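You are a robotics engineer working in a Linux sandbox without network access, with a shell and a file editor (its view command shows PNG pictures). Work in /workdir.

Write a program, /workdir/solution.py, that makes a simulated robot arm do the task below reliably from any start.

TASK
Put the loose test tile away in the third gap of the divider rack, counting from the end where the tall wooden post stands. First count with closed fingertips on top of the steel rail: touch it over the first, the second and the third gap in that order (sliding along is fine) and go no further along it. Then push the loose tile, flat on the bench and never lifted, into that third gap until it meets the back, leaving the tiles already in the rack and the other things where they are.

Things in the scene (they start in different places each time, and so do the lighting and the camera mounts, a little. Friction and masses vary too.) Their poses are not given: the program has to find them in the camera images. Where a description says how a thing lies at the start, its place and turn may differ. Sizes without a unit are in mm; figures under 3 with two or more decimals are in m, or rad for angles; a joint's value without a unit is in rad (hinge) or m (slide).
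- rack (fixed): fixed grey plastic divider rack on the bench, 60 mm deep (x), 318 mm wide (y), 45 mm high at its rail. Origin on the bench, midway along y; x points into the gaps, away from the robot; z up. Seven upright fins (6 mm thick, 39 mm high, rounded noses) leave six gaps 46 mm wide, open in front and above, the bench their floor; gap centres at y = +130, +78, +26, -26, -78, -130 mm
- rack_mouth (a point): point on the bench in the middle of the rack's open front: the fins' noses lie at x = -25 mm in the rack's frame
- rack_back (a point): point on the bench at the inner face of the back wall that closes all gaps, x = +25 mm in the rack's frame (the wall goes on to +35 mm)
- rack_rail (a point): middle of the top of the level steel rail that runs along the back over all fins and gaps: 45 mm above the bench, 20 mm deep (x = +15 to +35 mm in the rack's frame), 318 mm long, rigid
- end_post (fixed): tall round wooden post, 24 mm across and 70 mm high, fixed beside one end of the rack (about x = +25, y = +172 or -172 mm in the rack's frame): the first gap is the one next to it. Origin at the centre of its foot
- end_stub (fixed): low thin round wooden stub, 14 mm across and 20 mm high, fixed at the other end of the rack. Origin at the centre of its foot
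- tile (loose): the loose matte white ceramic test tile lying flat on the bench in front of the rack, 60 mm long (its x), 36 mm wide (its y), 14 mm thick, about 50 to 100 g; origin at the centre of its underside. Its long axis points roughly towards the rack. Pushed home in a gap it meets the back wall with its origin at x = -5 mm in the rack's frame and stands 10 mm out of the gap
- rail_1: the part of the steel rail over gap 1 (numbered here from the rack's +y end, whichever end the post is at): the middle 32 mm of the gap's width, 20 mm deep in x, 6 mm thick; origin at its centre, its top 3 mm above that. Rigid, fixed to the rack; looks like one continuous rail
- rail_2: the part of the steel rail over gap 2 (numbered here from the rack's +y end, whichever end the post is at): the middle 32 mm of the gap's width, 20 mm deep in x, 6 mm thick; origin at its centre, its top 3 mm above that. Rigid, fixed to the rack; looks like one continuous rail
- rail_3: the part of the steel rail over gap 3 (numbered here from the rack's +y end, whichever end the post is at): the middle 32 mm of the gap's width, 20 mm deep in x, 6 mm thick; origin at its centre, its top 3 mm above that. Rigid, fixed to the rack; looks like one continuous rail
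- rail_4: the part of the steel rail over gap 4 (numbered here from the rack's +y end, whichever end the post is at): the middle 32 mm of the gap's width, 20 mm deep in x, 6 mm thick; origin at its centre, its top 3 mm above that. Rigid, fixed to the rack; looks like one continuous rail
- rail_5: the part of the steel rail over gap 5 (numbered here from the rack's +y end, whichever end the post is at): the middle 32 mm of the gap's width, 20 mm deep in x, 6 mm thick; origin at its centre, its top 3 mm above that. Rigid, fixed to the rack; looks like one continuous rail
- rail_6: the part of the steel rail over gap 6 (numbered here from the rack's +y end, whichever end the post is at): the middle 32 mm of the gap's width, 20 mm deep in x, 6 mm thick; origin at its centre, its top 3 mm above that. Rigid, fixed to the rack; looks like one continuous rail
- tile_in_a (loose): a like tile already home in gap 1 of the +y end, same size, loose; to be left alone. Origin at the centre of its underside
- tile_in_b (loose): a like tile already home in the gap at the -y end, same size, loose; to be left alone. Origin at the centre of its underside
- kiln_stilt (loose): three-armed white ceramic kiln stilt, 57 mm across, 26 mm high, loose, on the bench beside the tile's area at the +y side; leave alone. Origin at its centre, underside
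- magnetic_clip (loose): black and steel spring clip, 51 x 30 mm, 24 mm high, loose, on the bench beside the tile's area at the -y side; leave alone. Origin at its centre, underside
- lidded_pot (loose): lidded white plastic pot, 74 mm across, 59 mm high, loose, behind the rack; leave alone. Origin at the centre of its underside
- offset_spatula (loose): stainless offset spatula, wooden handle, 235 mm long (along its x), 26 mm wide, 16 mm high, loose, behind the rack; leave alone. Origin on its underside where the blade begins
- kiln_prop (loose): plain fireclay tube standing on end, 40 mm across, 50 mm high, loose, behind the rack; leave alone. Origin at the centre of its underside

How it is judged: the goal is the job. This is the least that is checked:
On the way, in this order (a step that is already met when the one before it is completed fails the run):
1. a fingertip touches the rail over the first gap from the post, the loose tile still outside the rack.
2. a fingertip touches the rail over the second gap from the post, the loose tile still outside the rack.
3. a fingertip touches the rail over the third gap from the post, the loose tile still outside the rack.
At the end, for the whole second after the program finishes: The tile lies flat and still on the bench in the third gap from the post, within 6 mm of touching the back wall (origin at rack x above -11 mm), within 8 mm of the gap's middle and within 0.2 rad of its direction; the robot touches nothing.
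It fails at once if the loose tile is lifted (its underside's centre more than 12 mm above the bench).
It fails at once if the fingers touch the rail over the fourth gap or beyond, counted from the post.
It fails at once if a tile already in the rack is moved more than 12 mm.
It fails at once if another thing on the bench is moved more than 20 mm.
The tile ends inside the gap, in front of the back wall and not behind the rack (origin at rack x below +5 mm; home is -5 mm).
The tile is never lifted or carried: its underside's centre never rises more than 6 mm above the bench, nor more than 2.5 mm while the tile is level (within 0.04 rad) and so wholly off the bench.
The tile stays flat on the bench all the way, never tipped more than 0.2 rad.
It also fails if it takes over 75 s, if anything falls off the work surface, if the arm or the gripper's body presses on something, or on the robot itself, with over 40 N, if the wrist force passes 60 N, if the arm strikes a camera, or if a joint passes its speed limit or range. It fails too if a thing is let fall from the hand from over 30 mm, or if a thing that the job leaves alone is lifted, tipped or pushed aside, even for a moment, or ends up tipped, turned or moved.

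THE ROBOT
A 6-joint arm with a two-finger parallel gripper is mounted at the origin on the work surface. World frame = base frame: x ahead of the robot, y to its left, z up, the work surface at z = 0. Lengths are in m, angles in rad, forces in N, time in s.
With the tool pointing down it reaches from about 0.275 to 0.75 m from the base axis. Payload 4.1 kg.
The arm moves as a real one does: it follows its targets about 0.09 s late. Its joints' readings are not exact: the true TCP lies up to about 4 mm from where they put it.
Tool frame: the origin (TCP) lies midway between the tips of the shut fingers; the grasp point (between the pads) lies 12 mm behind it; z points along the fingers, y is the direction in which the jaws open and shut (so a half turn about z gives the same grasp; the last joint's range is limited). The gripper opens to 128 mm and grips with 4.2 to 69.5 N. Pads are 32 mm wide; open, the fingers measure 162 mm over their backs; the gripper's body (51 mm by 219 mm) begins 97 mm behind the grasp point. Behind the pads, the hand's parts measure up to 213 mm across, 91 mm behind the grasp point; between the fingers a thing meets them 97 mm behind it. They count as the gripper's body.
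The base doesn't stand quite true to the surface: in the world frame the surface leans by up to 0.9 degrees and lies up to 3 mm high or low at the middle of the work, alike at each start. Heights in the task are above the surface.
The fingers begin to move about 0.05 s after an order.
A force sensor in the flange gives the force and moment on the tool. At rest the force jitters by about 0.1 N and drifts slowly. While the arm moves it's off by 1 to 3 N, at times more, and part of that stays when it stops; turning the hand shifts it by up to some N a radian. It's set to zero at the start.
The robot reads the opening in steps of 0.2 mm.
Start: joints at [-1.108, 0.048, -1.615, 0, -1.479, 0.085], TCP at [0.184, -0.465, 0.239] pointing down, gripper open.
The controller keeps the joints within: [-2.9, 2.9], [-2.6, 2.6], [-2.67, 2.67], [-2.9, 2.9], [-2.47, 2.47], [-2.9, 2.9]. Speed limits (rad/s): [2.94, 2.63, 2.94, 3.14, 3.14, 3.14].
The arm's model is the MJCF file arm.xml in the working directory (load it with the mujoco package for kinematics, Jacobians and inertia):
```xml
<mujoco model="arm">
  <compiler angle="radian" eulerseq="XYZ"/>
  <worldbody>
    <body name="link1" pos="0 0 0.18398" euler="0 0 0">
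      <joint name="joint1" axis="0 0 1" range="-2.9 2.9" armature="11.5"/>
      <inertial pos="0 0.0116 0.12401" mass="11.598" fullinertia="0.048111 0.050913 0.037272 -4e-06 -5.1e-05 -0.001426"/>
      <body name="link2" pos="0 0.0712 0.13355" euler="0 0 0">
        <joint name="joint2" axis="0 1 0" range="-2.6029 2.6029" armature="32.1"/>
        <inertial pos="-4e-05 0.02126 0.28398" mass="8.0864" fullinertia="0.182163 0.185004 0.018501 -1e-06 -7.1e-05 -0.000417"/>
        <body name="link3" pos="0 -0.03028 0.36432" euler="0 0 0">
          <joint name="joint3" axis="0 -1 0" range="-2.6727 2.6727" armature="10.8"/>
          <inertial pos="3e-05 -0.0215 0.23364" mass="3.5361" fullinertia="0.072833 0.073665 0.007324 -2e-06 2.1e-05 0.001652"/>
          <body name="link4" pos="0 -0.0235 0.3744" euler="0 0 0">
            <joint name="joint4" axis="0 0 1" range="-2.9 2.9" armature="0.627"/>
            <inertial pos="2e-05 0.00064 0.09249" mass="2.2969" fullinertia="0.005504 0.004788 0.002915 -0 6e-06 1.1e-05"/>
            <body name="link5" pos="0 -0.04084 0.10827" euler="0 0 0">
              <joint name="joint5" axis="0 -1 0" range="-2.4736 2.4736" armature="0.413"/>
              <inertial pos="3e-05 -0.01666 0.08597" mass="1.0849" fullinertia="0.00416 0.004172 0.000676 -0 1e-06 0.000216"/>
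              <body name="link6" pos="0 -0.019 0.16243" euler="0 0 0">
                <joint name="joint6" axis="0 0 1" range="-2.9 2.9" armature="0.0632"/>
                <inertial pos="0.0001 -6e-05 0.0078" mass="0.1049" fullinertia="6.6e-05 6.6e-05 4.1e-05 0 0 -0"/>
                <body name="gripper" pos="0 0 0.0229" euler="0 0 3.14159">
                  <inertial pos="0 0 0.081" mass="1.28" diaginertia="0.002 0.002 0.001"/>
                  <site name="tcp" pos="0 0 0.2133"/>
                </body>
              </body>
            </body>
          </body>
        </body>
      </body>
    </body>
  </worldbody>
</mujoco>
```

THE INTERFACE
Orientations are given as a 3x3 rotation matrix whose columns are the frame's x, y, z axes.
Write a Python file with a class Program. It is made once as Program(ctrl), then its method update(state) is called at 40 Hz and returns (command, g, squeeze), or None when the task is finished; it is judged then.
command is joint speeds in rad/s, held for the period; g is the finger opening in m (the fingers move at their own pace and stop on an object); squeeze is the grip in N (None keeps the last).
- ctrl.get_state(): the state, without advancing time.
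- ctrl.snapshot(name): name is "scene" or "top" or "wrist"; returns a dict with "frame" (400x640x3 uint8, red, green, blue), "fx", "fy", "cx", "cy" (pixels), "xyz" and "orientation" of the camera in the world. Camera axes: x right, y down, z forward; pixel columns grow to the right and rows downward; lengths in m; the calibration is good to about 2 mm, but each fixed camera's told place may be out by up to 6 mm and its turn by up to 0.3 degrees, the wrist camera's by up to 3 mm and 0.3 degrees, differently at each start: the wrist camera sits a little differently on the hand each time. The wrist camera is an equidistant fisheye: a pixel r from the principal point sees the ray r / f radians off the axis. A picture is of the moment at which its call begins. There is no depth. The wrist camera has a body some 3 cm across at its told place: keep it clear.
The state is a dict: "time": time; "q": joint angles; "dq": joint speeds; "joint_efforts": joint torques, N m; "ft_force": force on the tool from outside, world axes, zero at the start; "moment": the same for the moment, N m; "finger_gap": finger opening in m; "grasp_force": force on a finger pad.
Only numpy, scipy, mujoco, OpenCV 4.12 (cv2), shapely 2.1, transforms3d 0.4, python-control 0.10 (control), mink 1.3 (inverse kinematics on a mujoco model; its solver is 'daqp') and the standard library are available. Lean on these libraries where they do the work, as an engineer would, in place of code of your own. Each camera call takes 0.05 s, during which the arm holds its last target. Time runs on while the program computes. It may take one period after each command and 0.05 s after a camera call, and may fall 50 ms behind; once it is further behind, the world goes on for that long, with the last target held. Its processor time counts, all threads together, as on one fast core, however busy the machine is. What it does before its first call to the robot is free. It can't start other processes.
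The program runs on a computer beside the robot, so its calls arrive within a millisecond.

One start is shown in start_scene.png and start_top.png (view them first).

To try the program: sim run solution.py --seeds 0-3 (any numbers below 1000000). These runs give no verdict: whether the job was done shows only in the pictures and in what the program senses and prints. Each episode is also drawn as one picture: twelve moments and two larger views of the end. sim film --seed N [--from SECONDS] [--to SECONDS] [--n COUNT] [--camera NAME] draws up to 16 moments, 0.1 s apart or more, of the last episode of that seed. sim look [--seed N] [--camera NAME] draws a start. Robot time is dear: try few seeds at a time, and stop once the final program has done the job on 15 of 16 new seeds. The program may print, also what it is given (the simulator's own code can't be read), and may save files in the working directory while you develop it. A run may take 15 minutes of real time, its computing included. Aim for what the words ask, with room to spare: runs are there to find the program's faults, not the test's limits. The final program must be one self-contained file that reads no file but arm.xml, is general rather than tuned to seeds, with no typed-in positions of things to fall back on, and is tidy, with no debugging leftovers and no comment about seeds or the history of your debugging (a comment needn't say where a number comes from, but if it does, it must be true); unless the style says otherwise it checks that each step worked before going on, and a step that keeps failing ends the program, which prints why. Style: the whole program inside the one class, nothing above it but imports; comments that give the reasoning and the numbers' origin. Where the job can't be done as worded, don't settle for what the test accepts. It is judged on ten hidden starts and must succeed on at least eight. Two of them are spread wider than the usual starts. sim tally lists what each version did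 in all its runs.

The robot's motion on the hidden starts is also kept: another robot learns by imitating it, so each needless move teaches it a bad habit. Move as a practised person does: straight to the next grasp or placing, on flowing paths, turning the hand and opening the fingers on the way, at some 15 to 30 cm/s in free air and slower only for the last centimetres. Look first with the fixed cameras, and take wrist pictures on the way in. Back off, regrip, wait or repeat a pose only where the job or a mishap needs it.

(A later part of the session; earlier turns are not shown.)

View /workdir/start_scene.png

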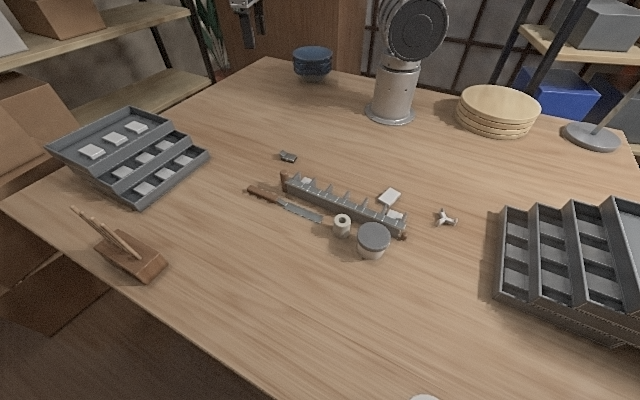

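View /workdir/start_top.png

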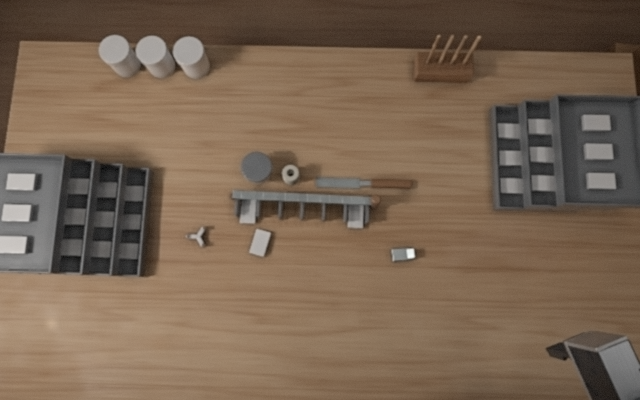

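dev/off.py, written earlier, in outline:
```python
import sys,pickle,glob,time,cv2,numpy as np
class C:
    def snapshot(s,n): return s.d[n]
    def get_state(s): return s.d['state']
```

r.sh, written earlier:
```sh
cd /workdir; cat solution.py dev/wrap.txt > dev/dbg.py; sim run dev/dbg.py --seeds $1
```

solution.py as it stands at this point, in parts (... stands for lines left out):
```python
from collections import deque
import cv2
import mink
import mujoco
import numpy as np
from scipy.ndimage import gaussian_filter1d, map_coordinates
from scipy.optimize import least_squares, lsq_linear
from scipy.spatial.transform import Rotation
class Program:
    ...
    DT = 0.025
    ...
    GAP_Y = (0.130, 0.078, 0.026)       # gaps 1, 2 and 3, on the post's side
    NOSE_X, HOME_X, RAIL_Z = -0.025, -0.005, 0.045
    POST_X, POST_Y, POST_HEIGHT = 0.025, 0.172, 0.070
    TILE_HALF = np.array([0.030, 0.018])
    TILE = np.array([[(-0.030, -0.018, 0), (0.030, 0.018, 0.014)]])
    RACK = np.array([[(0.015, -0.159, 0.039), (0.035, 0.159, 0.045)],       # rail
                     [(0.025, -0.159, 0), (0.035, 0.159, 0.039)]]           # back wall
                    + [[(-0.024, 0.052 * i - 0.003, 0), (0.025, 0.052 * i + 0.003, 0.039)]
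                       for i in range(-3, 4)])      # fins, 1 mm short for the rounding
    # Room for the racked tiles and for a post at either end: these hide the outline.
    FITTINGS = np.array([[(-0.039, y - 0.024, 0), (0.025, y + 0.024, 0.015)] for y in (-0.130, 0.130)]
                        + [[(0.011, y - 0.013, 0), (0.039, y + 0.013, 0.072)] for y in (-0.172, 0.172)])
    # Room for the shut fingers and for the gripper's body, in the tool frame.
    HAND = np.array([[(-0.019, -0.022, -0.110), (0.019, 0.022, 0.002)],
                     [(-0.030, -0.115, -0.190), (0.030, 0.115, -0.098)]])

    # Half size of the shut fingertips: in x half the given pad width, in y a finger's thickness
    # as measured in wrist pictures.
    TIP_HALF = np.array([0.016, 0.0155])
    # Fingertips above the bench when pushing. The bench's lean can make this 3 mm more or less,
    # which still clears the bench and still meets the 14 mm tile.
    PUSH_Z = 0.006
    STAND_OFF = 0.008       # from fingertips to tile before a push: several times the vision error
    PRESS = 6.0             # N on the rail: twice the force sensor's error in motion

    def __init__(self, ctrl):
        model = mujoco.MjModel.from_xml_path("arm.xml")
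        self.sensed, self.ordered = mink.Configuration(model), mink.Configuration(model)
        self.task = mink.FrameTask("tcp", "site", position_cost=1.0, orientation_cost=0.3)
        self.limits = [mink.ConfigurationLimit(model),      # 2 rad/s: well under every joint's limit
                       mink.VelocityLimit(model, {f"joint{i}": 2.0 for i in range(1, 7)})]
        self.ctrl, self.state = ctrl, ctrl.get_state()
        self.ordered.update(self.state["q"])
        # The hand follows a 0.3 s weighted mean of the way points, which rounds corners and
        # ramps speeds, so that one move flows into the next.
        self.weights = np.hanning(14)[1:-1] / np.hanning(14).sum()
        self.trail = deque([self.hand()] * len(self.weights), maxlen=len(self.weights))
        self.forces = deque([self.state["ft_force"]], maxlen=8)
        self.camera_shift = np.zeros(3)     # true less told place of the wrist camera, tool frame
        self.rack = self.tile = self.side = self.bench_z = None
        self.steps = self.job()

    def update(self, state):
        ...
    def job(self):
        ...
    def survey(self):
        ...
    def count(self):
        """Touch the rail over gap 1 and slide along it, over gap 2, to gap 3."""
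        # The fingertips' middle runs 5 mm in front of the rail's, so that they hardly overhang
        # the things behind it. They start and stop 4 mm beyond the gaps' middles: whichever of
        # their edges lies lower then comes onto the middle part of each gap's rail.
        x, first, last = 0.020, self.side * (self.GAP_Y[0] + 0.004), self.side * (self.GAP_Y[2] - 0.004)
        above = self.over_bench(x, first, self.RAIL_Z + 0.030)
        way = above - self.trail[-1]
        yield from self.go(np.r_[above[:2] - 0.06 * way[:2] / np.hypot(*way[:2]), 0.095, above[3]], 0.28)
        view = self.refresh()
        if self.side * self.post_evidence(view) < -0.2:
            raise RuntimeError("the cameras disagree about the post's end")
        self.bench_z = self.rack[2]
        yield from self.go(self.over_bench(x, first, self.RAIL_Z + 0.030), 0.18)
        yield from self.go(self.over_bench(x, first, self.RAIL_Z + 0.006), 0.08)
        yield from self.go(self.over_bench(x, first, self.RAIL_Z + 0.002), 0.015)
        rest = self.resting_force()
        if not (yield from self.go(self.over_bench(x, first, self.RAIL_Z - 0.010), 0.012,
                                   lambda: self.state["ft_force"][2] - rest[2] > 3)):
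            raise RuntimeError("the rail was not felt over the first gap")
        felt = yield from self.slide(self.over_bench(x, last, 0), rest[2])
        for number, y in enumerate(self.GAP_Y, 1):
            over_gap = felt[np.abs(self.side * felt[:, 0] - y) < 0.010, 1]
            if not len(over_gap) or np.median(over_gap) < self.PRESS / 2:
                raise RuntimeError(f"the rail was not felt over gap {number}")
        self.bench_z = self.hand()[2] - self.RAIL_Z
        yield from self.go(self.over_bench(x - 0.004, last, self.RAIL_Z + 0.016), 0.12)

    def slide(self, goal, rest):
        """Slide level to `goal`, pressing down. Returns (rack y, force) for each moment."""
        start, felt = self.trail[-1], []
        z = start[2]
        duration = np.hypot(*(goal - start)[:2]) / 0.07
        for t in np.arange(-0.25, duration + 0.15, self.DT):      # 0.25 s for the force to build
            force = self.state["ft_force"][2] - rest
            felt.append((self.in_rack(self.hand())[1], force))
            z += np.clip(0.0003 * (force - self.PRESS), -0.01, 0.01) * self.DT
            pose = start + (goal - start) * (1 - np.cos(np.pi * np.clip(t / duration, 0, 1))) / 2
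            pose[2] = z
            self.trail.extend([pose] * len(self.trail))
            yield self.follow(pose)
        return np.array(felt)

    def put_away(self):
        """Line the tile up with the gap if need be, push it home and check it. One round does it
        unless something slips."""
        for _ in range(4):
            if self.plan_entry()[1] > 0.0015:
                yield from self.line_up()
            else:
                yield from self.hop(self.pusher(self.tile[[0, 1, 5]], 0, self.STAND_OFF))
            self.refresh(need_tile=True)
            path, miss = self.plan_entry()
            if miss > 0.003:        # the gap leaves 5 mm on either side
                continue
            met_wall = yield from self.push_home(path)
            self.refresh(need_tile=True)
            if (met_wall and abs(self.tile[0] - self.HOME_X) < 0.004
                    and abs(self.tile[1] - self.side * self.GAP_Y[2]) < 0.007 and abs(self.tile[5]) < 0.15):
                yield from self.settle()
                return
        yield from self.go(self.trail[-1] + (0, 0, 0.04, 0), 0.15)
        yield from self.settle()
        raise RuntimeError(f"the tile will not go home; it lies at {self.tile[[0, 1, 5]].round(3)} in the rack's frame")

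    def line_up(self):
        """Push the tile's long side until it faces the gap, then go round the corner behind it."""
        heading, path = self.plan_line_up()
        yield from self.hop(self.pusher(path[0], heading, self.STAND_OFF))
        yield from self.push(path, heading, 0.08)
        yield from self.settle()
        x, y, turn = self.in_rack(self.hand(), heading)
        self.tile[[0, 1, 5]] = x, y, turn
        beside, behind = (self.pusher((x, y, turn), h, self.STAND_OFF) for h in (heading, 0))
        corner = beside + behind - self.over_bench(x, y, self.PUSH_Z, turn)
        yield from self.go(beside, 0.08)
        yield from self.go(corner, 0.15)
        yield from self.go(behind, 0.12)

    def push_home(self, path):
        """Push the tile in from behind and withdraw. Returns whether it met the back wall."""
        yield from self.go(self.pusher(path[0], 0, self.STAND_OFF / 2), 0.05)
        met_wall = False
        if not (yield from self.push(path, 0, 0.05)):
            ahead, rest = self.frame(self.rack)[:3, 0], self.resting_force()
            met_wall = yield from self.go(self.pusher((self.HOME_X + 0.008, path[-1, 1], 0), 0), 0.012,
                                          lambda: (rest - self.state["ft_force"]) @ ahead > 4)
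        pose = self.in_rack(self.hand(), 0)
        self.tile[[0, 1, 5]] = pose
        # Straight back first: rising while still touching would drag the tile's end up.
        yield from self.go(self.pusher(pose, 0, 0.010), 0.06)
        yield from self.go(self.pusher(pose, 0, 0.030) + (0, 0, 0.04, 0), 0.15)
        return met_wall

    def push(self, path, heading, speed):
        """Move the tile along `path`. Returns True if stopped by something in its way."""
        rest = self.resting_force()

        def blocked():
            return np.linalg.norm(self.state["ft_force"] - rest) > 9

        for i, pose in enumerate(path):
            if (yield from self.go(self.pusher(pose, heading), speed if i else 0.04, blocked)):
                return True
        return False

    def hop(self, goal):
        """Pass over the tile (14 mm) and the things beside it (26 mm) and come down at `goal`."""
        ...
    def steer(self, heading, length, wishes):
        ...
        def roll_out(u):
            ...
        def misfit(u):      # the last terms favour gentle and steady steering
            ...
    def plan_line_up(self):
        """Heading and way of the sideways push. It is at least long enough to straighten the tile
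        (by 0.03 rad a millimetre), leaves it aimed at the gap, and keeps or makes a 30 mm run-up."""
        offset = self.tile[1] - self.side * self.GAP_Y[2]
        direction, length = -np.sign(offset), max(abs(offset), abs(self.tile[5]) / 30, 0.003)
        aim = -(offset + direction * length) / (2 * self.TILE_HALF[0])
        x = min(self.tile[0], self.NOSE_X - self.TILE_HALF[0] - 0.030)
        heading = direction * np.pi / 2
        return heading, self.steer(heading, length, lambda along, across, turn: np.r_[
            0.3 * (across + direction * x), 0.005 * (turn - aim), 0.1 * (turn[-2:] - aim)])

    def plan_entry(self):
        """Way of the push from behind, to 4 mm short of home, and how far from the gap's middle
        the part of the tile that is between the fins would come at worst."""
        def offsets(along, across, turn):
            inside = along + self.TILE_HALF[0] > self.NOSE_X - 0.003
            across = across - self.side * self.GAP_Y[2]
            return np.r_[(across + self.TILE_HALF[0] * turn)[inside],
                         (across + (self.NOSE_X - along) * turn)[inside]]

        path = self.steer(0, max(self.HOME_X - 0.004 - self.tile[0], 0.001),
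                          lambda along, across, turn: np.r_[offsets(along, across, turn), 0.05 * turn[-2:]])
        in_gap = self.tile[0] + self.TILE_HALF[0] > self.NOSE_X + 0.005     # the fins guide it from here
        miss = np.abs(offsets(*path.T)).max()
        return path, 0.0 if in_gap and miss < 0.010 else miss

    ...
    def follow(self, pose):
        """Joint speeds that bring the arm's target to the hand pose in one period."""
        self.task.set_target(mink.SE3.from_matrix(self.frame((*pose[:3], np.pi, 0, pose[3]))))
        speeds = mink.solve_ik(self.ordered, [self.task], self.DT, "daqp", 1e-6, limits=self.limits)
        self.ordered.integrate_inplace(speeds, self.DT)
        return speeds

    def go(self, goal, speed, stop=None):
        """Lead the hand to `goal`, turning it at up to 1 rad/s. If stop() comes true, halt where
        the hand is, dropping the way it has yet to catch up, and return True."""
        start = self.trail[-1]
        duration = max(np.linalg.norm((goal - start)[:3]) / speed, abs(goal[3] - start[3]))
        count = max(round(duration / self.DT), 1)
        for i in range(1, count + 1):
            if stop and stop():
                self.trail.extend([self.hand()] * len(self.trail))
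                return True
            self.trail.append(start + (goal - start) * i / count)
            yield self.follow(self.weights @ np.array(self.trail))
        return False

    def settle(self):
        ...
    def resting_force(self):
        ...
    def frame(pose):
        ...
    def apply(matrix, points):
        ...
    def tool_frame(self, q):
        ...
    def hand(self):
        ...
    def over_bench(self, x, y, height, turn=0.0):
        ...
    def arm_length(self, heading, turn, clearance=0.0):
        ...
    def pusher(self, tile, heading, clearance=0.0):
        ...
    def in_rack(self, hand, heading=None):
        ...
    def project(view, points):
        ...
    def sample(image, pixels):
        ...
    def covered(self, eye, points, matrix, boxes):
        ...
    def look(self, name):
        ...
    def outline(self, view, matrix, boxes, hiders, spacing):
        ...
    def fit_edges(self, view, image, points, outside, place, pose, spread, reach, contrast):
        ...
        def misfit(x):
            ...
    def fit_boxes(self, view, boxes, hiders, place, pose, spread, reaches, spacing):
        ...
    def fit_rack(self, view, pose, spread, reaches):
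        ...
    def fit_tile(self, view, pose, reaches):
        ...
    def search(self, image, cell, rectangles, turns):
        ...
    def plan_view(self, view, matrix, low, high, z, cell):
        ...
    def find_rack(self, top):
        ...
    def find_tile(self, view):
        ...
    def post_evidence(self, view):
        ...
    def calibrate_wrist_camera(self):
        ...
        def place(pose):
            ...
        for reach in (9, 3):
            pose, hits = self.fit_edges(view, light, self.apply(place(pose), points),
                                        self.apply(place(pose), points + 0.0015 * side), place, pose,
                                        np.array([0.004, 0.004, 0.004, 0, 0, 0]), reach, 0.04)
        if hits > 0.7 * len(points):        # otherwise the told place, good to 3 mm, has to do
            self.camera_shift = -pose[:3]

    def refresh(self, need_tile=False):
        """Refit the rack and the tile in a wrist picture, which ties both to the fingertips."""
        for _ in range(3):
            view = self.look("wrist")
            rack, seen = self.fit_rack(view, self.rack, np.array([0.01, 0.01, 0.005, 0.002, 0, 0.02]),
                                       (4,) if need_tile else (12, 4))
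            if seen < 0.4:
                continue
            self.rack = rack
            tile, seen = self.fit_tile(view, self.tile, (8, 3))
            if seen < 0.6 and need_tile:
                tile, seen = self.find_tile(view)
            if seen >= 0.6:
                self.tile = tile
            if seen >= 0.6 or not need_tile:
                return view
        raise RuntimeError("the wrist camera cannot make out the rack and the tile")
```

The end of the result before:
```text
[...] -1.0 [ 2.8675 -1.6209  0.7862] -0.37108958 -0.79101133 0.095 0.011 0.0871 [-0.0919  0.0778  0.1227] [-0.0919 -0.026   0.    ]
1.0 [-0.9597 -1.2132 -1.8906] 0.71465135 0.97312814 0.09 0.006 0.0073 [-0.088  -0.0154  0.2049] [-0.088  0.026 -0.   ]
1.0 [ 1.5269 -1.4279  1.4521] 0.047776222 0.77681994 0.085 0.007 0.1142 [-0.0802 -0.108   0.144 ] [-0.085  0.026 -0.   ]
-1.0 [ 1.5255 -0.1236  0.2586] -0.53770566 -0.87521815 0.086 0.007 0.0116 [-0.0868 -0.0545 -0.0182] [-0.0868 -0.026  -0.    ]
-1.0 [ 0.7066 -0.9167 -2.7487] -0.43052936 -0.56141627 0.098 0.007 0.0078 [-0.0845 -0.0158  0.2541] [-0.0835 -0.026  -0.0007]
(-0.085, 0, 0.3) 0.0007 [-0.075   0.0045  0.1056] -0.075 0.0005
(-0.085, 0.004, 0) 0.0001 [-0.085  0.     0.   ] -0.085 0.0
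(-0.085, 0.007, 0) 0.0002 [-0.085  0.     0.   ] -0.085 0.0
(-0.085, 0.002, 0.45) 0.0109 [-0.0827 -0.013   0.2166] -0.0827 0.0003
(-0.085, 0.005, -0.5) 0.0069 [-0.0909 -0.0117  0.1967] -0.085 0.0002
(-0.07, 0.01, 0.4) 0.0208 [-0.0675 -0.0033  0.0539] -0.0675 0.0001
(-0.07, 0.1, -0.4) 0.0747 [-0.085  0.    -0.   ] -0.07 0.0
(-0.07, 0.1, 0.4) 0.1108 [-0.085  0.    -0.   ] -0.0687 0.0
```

```bash
cd /workdir; python - <<'E'
s=open('solution.py').read()
s=s.replace("if self.plan_entry()[1] > 0.0015:","if self.plan_entry(0.0015) is None:")
s=s.replace("""            path, miss = self.plan_entry()
            if miss > 0.003:        # the gap leaves 5 mm on either side
""","""            path = self.plan_entry(0.003)       # of the 5 mm that the gap leaves on either side
            if path is None:
""")
s=s.replace('''    def plan_entry(self):
        """Way of the push from behind, to 4 mm short of home, and how far from the gap's middle
        the part of the tile that is between the fins would come at worst."""
''','''    def plan_entry(self, slack):
        """Way of the push from behind, to 4 mm short of home. None if the part of the tile that is
        between the fins cannot be kept within `slack` of the gap's middle by modest steering."""
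''')
s=s.replace('''        in_gap = self.tile[0] + self.TILE_HALF[0] > self.NOSE_X + 0.005     # the fins guide it from here
        miss = np.abs(offsets(*path.T)).max()
        return path, 0.0 if in_gap and miss < 0.010 else miss
''','''        if self.tile[0] + self.TILE_HALF[0] > self.NOSE_X + 0.005:      # entered: the fins guide it
            slack = 0.010
        modest = abs(self.tile[1] - self.side * self.GAP_Y[2]) < 4 * slack
        return path if modest and np.abs(offsets(*path.T)).max() < slack else None
''')
s=s.replace("-np.sign(offset), max","-np.copysign(1, offset), max")
open('solution.py','w').write(s)
s=open('dev/wrap.txt').read()
s=s.replace("""    def plan_entry(s):
        r=super().plan_entry(); print('  miss %.1f'%(r[1]*1e3)); return r
""","")
open('dev/wrap.txt','w').write(s)
E
cat > dev/plot.py <<'E'
import sys,pickle,glob,os,numpy as np,cv2
f=sorted(glob.glob('data/run_*.pkl'),key=os.path.getmtime)[-1] if len(sys.argv)<2 else 'data/run_%s.pkl'%sys.argv[1]
L,P=pickle.load(open(f,'rb'))
t=np.array([l['st']['time'] for l in L]);F=np.array([l['st']['ft_force'] for l in L]);H=np.array([l['hand'] for l in L]);T=np.array([l['tgt'] for l in L])
v=np.linalg.norm(np.gradient(H[:,:3],t,axis=0),axis=1)
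W=1600;rows=[]
def panel(ys,lo,hi,step,name):
    im=np.full((280,W,3),255,np.uint8); Y=lambda y:np.clip((hi-y)/(hi-lo)*279,-5,290); X=lambda x:x/t[-1]*(W-1)
    for g in np.arange(np.ceil(lo/step)*step,hi,step): cv2.line(im,(0,int(Y(g))),(W,int(Y(g))),(225,)*3); cv2.putText(im,'%g'%round(g,4),(0,int(Y(g))),0,.4,(0,0,0))
    for g in range(int(t[-1])+1): cv2.line(im,(int(X(g)),0),(int(X(g)),280),(225,)*3); cv2.putText(im,str(g),(int(X(g)),278),0,.4,(0,0,0))
    for y,c in zip(ys,[(0,0,255),(0,160,0),(255,0,0)]): cv2.polylines(im,[np.int32(np.c_[X(t),Y(y)])],False,c,1,cv2.LINE_AA)
    cv2.putText(im,name,(60,15),0,.5,(0,0,0)); rows.append(im)
panel(F.T,-25,25,5,'F xyz'); panel([H[:,2]*1e3,T[:,2]*1e3],-5,70,5,'z, target'); panel([v*100,H[:,3]*20+10],0,35,5,'speed cm/s, yaw')
cv2.imwrite('pics/p.png',np.vstack(rows))
E
bash dev/r.sh 0; python dev/plot.py
```

View /workdir/pics/p.png

```text
seed 0: ran (6.97 s, 0.09 s of it while the program computed)
  peaks (forces smoothed over 0.04 s; joint_speed as a share of its limit): {'wrist_N': 13.72, 'joint_speed': 0.2}
  printed:
    survey [ 0.651  -0.0611 -0.1517] [-0.0919  0.0778  0.1227] side -1.0 shift [ 2.9 -1.6  0.7] post [-0.37, -0.77]
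    t=2.02 rack [ 0.6454 -0.0618 -0.0051  0.0151  0.     -0.1482] tile [-91.91 103.85   0.12] -> [-95.29 118.72   0.13] [0.77, 0.99, 0.84, 0.79] cpu 22
    slide z0 -0.0078 z1 -0.0067 vision -0.0051 F min/med/max -0.4 6.7 18.9 post -0.78
    Stopped: the rail was not felt over gap 1
    file 0.651_-0.061
seed 0 drawn, picture: /workdir/pics/film_11_0.png
1 run
```

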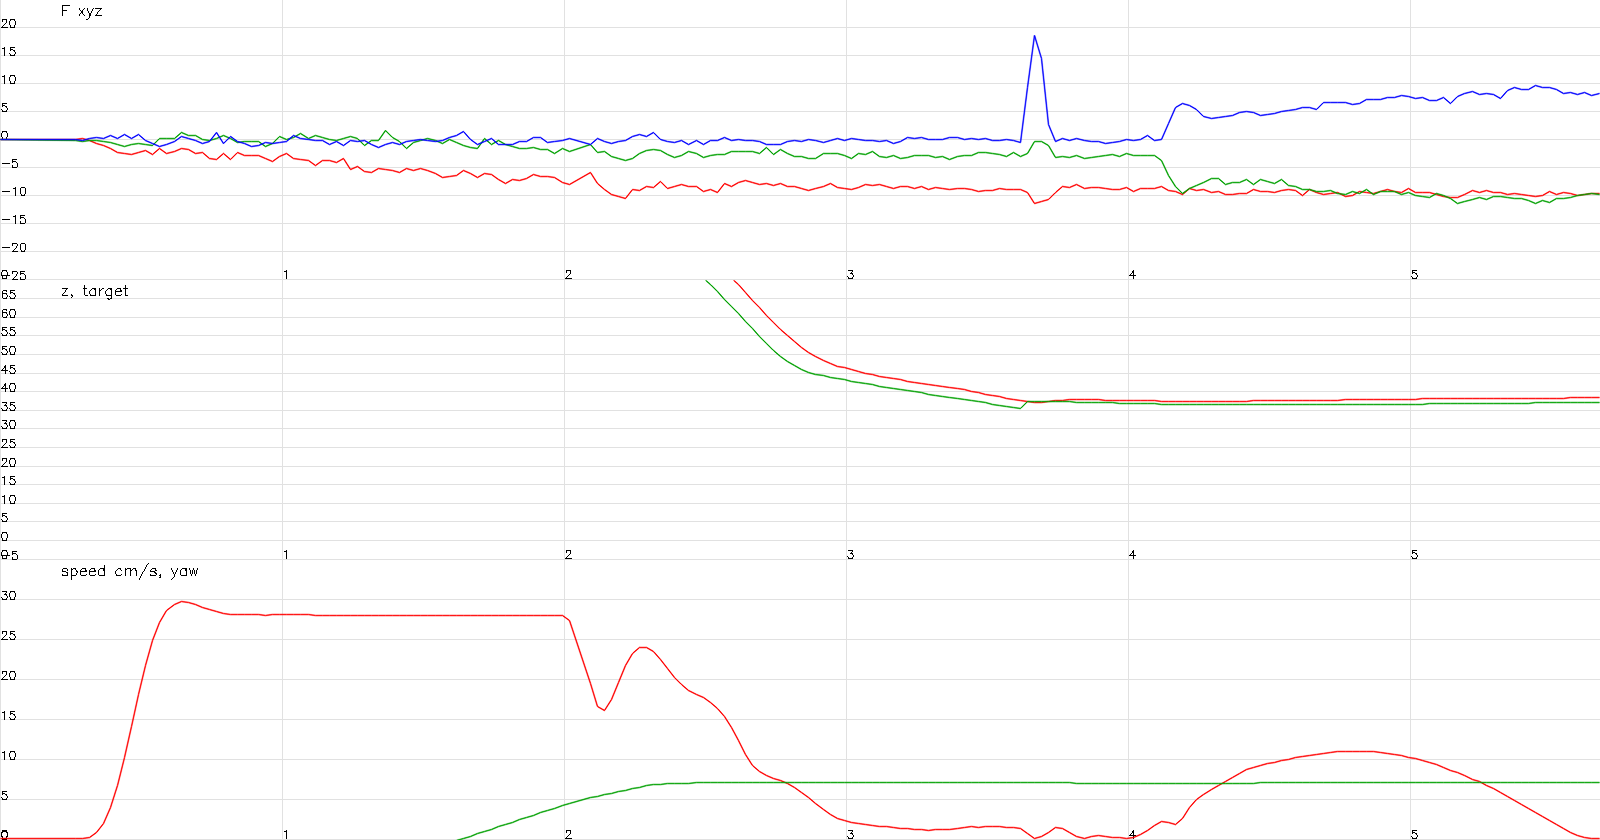

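```bash
cd /workdir; cat > dev/ov.py <<'E'
import sys,os; sys.path.insert(0,'dev')
from off import *
fs=[sorted(glob.glob('data/run_*.pkl'),key=os.path.getmtime)[-1]] if len(sys.argv)<2 else ['data/run_%s.pkl'%a for a in sys.argv[1:]]
c=C(); rows=[]
for f in fs:
    L,Ps=pickle.load(open(f,'rb')); c.d={'state':L[0]['st']}; P=Program(c); ims=[]
    for p in Ps[3:]:
        if p['name']=='wrist' and 'rack' in p:
            c.d={'wrist':p['raw'],'state':p['state']}; P.camera_shift=p['shift']; ims.append(draw(P,P.look('wrist'),p['rack'],p['tile'],2)[:660,:] if not ims else draw(P,P.look('wrist'),p['rack'],p['tile'],2)[:660,330:890])
    rows.append(np.hstack(ims))
w=max(r.shape[1] for r in rows)
cv2.imwrite('pics/m.png',np.vstack([np.pad(r,((0,0),(0,w-r.shape[1]),(0,0))) for r in rows]))
E
python dev/ov.py; python - <<'E'
import pickle,numpy as np
np.set_printoptions(suppress=True,precision=2)
L,P=pickle.load(open('data/run_0.651_-0.061.pkl','rb'))
for l in L:
    if 3.5<l['st']['time']<4.4: print(round(l['st']['time'],3),l['hand'][:3]*1e3,l['tgt']*1e3,l['st']['ft_force'])
E
```

View /workdir/pics/m.png

```text
3.517 [ 646.29 -197.8    38.95] [ 645.37 -197.3    36.64] [-9.1  -2.51 -0.14]
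3.542 [ 646.22 -197.77   38.57] [ 645.37 -197.3    36.34] [-8.84 -2.69 -0.25]
3.567 [ 646.15 -197.78   38.2 ] [ 645.37 -197.3    36.04] [-8.96 -3.    0.08]
3.592 [ 646.12 -197.76   37.85] [ 645.37 -197.3    35.74] [-8.95 -2.37 -0.18]
3.617 [ 646.08 -197.76   37.51] [ 645.37 -197.3    35.44] [-8.99 -2.97 -0.48]
3.642 [ 646.07 -197.76   37.21] [ 646.06 -197.76   37.24] [-9.43 -2.59  9.29]
3.667 [ 646.07 -197.76   37.15] [ 646.07 -197.76   37.33] [-11.39  -0.42  18.63]
3.692 [ 646.07 -197.77   37.19] [ 646.07 -197.76   37.4 ] [-11.03  -0.31  14.53]
3.717 [ 646.1  -197.78   37.31] [ 646.07 -197.76   37.37] [-10.69  -1.06   2.75]
3.742 [ 646.34 -197.86   37.51] [ 646.07 -197.76   37.33] [-9.42 -3.19 -0.42]
3.767 [ 646.67 -197.94   37.72] [ 646.07 -197.76   37.29] [-8.4  -2.97  0.15]
3.792 [ 646.91 -197.99   37.84] [ 646.07 -197.76   37.24] [-8.57 -3.21 -0.19]
3.817 [ 647.04 -198.02   37.91] [ 646.07 -197.76   37.2 ] [-8.1  -2.89  0.16]
3.842 [ 647.07 -198.02   37.9 ] [ 646.07 -197.76   37.15] [-8.8  -3.35 -0.27]
3.867 [ 647.05 -198.01   37.87] [ 646.07 -197.76   37.11] [-8.65 -3.23 -0.3 ]
3.892 [ 646.96 -198.     37.78] [ 646.07 -197.76   37.06] [-8.67 -2.98 -0.43]
3.917 [ 646.89 -197.99   37.7 ] [ 646.08 -197.69   37.01] [-8.77 -2.89 -0.65]
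3.942 [ 646.86 -197.98   37.65] [ 646.1  -197.49   36.97] [-8.89 -2.77 -0.45]
3.967 [ 646.83 -197.97   37.6 ] [ 646.15 -197.16   36.92] [-8.87 -3.   -0.41]
3.992 [ 646.82 -197.97   37.58] [ 646.22 -196.7    36.88] [-8.69 -2.54 -0.06]
4.017 [ 646.81 -197.96   37.55] [ 646.3  -196.1    36.83] [-9.27 -2.83 -0.24]
4.042 [ 646.85 -197.87   37.56] [ 646.41 -195.38   36.79] [-8.73 -2.86  0.  ]
4.067 [ 646.89 -197.67   37.55] [ 646.53 -194.53   36.75] [-8.87 -2.94  0.63]
4.092 [ 646.94 -197.35   37.5 ] [ 646.67 -193.55   36.71] [-8.79 -2.9  -0.11]
4.117 [ 646.97 -196.86   37.41] [ 646.82 -192.45   36.66] [-8.34 -3.8  -0.02]
4.142 [ 646.99 -196.27   37.31] [ 647.   -191.23   36.64] [-9.1  -6.37  2.81]
4.167 [ 647.03 -195.8    37.29] [ 647.19 -189.89   36.64] [-9.36 -8.4   5.72]
4.192 [ 647.1  -195.33   37.3 ] [ 647.39 -188.44   36.65] [-9.92 -9.71  6.52]
4.217 [ 647.24 -194.53   37.33] [ 647.61 -186.88   36.65] [-8.85 -8.7   6.09]
4.242 [ 647.43 -193.39   37.35] [ 647.85 -185.21   36.64] [-9.18 -8.2   5.36]
4.267 [ 647.62 -192.09   37.38] [ 648.1  -183.44   36.63] [-8.96 -7.64  4.13]
4.292 [ 647.82 -190.61   37.38] [ 648.37 -181.56   36.62] [-9.49 -6.95  3.79]
4.317 [ 648.06 -189.01   37.4 ] [ 648.65 -179.6    36.6 ] [-9.4  -6.96  4.01]
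4.342 [ 648.32 -187.27   37.41] [ 648.94 -177.54   36.59] [-9.87 -8.01  4.04]
4.367 [ 648.58 -185.42   37.42] [ 649.25 -175.4    36.58] [-9.89 -7.79  4.34]
4.392 [ 648.87 -183.44   37.45] [ 649.56 -173.18   36.57] [-9.73 -7.66  4.76]
```

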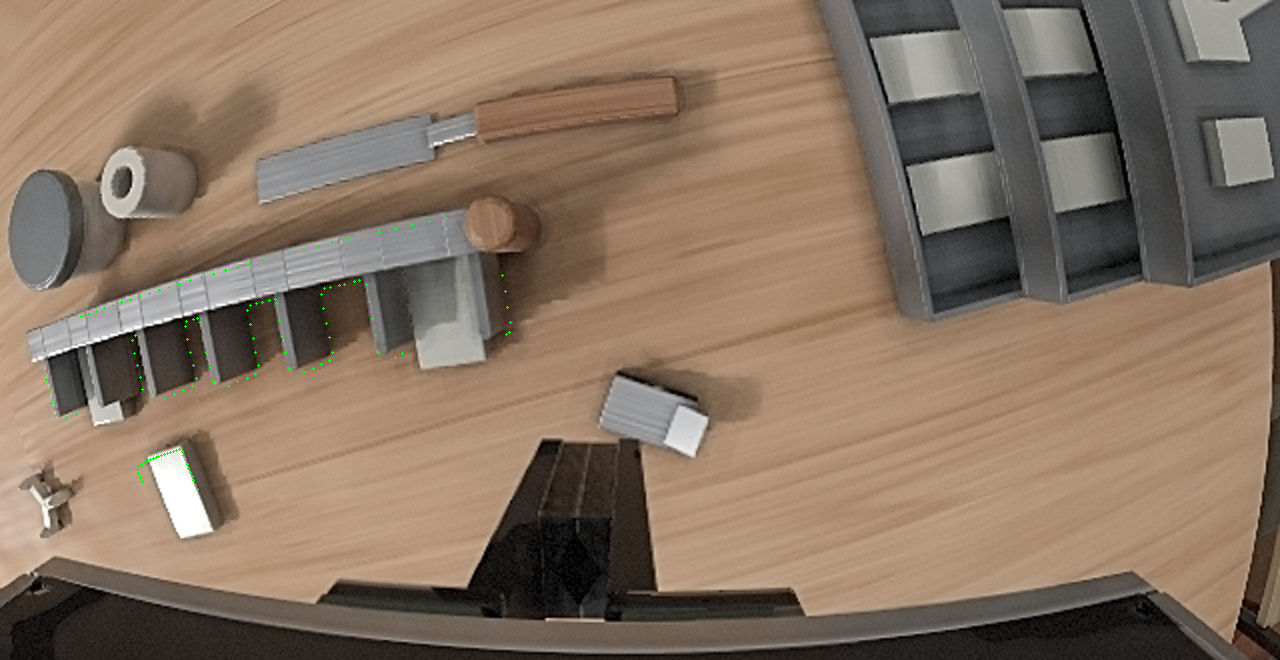

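```bash
cd /workdir; python - <<'E'
s=open('solution.py').read()
def rep(a,b):
    global s
    assert s.count(a)==1,a
    s=s.replace(a,b)
a=s.index("        above = self.over_bench(x, first"); b=s.index("        rest = self.resting_force()\n        if not (yield from self.go(self.over_bench(x, first")
s=s[:a]+'''        # Until the wrist camera has had its say, keep above the post and 10 mm further from it.
        above = self.over_bench(x, first - self.side * 0.010, self.POST_HEIGHT + 0.015)
        way = (above - self.trail[-1])[:2]
        yield from self.go(above + np.r_[-0.06 * way / np.linalg.norm(way), 0.025, 0], 0.28)
        yield from self.go(above, 0.17)
        if self.side * self.post_evidence(self.refit_rack((12, 4))) < -0.2:
            raise RuntimeError("the cameras disagree about the post's end")
        self.bench_z = self.apply(self.frame(self.rack), (x, first, 0))[2]
        yield from self.go(self.over_bench(x, first, self.RAIL_Z + 0.005), 0.10)
        yield from self.go(self.over_bench(x, first, self.RAIL_Z + 0.002), 0.012)
'''+s[b:]
rep("self.RAIL_Z - 0.010), 0.012","self.RAIL_Z - 0.010), 0.010")
rep("np.median(over_gap) < self.PRESS / 2","np.median(over_gap) < 3")
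rep("PRESS = 6.0             # N on the rail: twice the force sensor's error in motion","PRESS = 8.0             # N on the rail: well over the force sensor's 3 N error in motion")
rep("[:2]) / 0.07","[:2]) / 0.06")
rep("np.arange(-0.25, duration + 0.15, self.DT):      # 0.25 s for the force to build","np.arange(-0.1, duration + 0.1, self.DT):      # 0.1 s either way for the arm's lag")
rep("""[(-0.030, -0.115, -0.190), (0.030, 0.115, -0.098)]""","""[(-0.027, -0.112, -0.190), (0.027, 0.112, -0.104)]""")
rep("""        self.forces = deque(""","""        self.orders = deque([self.hand()], maxlen=5)        # the oldest is 0.1 s old: the arm's lag
        self.forces = deque(""")
rep("""        self.task.set_target(""","""        self.orders.append(pose)
        self.task.set_target(""")
rep("self.trail.extend([self.hand()] * len(self.trail))","self.trail.extend([self.orders[0]] * len(self.trail))")
s=s.replace("self.refresh(need_tile=True)","self.refit_tile()")
s=s[:s.index("    def refresh(")]+'''    def refit_rack(self, reaches):
        """Refit the rack in a wrist picture, which ties it to the fingertips. Returns the picture."""
        for _ in range(3):
            view = self.look("wrist")
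            rack, seen = self.fit_rack(view, self.rack, np.array([0.01, 0.01, 0.005, 0.002, 0, 0.02]), reaches)
            if seen > 0.4:
                self.rack = rack
                return view
        raise RuntimeError("the wrist camera cannot make out the rack")

    def refit_tile(self):
        """Measure the tile against the rack in one wrist picture, so that camera errors cancel."""
        for _ in range(3):
            view = self.refit_rack((5,))
            tile, seen = self.fit_tile(view, self.tile, (8, 3))
            if seen < 0.6:      # not where the push should have left it
                tile, seen = self.find_tile(view)
            if seen >= 0.6:
                self.tile = tile
                return
        raise RuntimeError("the wrist camera cannot make out the tile")
'''
rep('''    def push(self, path, heading, speed):
        """Move the tile along `path`. Returns True if stopped by something in its way."""''','''    def push(self, path, heading, speeds):
        """Move the tile along `path`. Returns True if stopped by something in its way."""''')
rep('''        for i, pose in enumerate(path):
            if (yield from self.go(self.pusher(pose, heading), speed if i else 0.04, blocked)):''','''        for pose, speed in zip(path, np.r_[0.04, speeds[1:]]):     # meet the tile gently
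            if (yield from self.go(self.pusher(pose, heading), speed, blocked)):''')
rep("self.push(path, heading, 0.08)","self.push(path, heading, np.full(len(path), 0.09))")
rep('''        if not (yield from self.push(path, 0, 0.05)):''','''        # Slowly until the tile's front is past the fins' noses, where it could catch.
        entered = path[:, 0] + self.TILE_HALF[0] > self.NOSE_X + 0.008
        if not (yield from self.push(path, 0, np.where(entered, 0.06, 0.035))):''')
open('solution.py','w').write(s)
s=open('dev/wrap.txt').read()
a=s.index("    def refresh");b=s.index("    def slide")
s=s[:a]+'''    def refit_rack(s,*a):
        v=super().refit_rack(*a); s.P[-1].update(rack=s.rack.copy(),tile=s.tile.copy())
        print('t=%.2f'%s.state['time'],'rack',s.rack.round(4),s.sh); s.sh=[]
        return v
    def refit_tile(s):
        t0=s.tile.copy(); c=_t.process_time()
        super().refit_tile(); s.P[-1].update(tile=s.tile.copy())
        f=lambda t:(np.array([t[0]*1e3,(t[1]-s.side*.026)*1e3,t[5]])).round(2)
        print('    tile',f(t0),'->',f(s.tile),s.sh,'cpu %.0f'%((_t.process_time()-c)*1e3)); s.sh=[]
'''+s[b:]
open('dev/wrap.txt','w').write(s)
E
bash dev/r.sh 0; python dev/plot.py; python dev/ov.py
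```

View /workdir/pics/p.png

View /workdir/pics/m.png

```text
seed 0: stopped at 3.22 s: the force at the wrist passed 60 N (3.22 s, 0.09 s of it while the program computed)
  peaks (forces smoothed over 0.04 s; joint_speed as a share of its limit): {'wrist_N': 63.31, 'joint_speed': 0.2}
  printed:
    survey [ 0.651  -0.0611 -0.1517] [-0.0919  0.0778  0.1227] side -1.0 shift [ 2.9 -1.6  0.7] post [-0.37, -0.77]
    t=2.42 rack [ 0.6369 -0.0392 -0.0345  0.1049  0.     -0.1662] [0.77, 0.99, 0.52]
seed 0 drawn, picture: /workdir/pics/film_12_0.png
1 run
```

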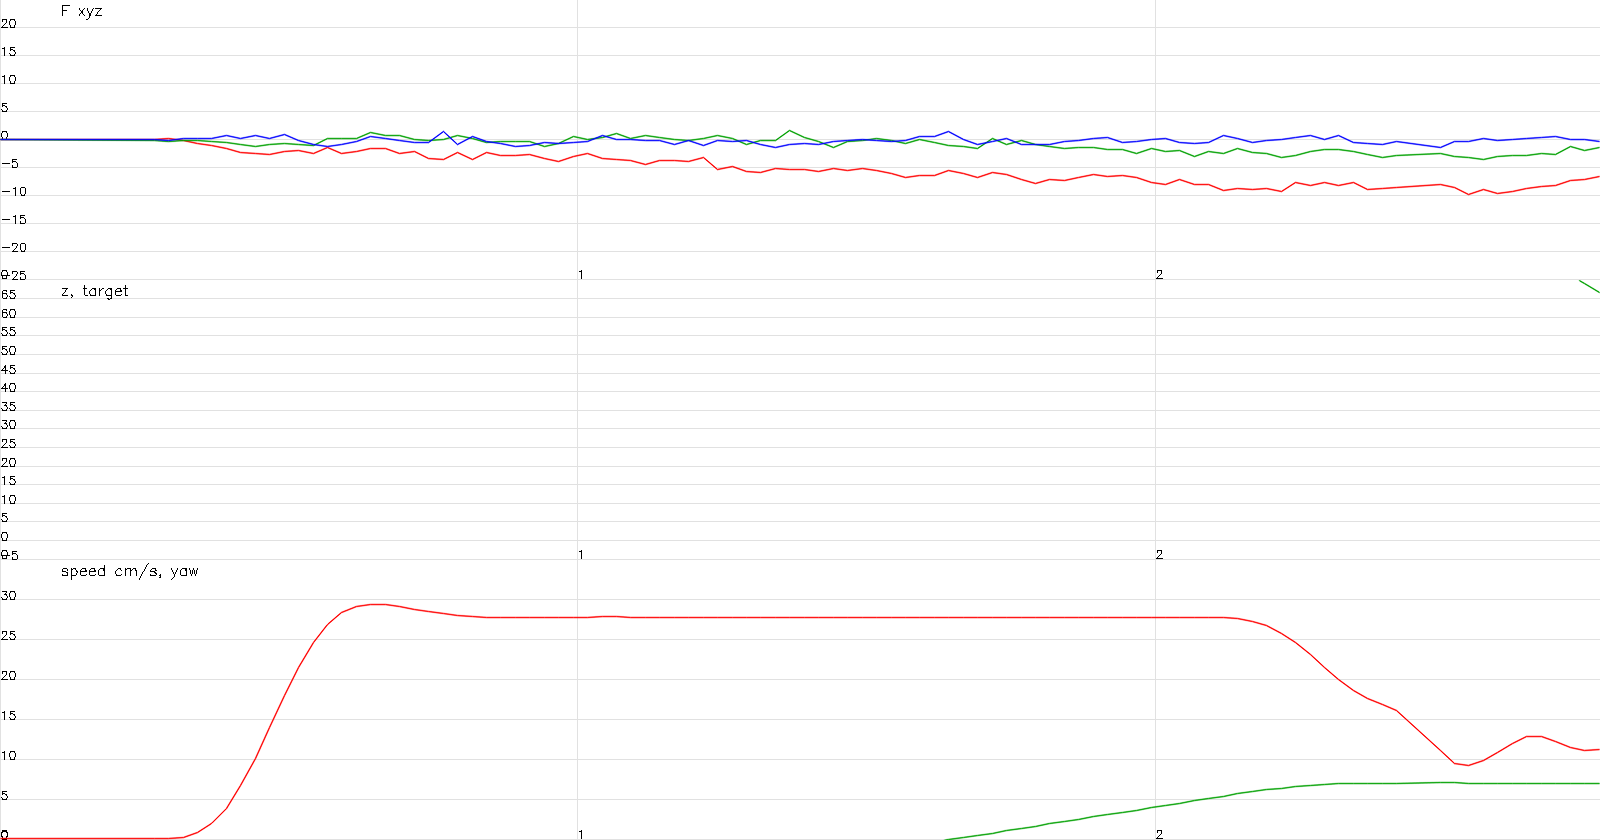

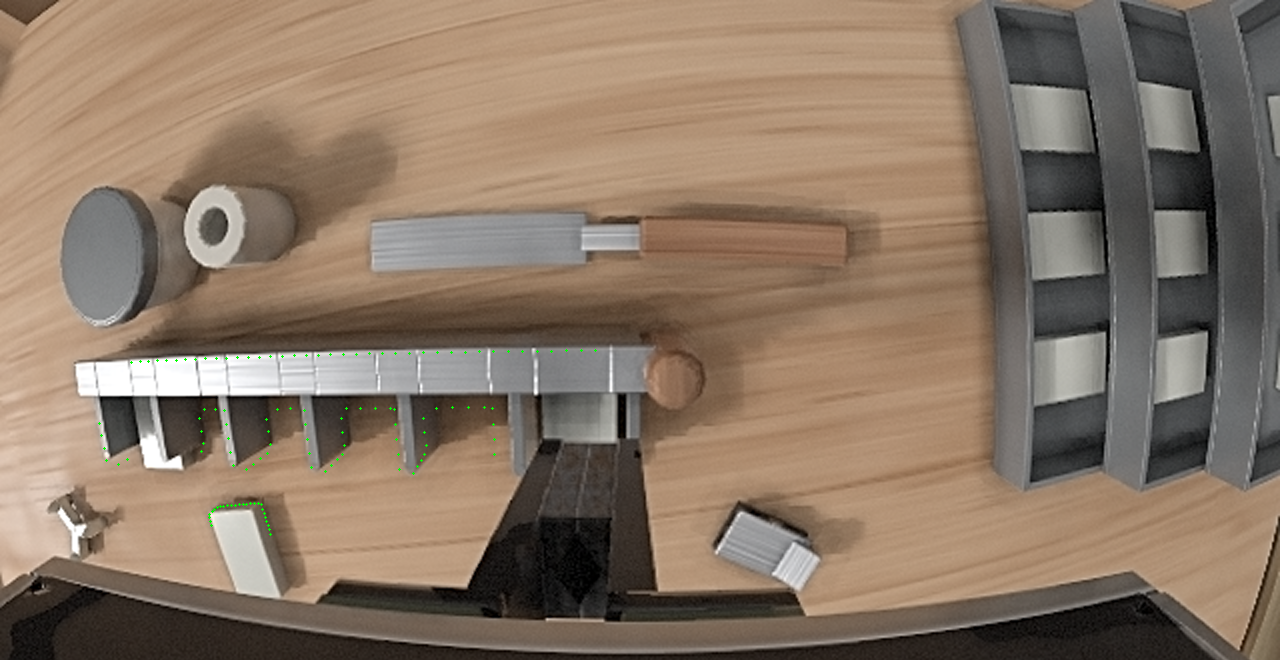

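```bash
cd /workdir; cp data/run_0.651_-0.061.pkl data/bad0.pkl; cat > dev/t5.py <<'E'
import sys; sys.path.insert(0,'dev')
from off import *
L,Ps=pickle.load(open('data/bad0.pkl','rb')); c=C(); c.d={'state':L[0]['st']}; P=Program(c); p=Ps[3]
c.d={'wrist':p['raw'],'state':p['state']}; P.camera_shift=p['shift']; v=P.look('wrist'); z=4
r=np.array([0.6454,-0.0618,-0.006,0.01,0,-0.1482]); 
o=[draw(P,v,r,Ps[2]['tile'],z)]+[np.dstack([cv2.resize(np.clip(v[k]*170,0,255).astype(np.uint8),None,fx=z,fy=z)]*3) for k in('red','plain')]
cv2.imwrite('pics/m.png',np.vstack([x[145*z:260*z,20*z:380*z] for x in o]))
E
python dev/t5.py
```

View /workdir/pics/m.png

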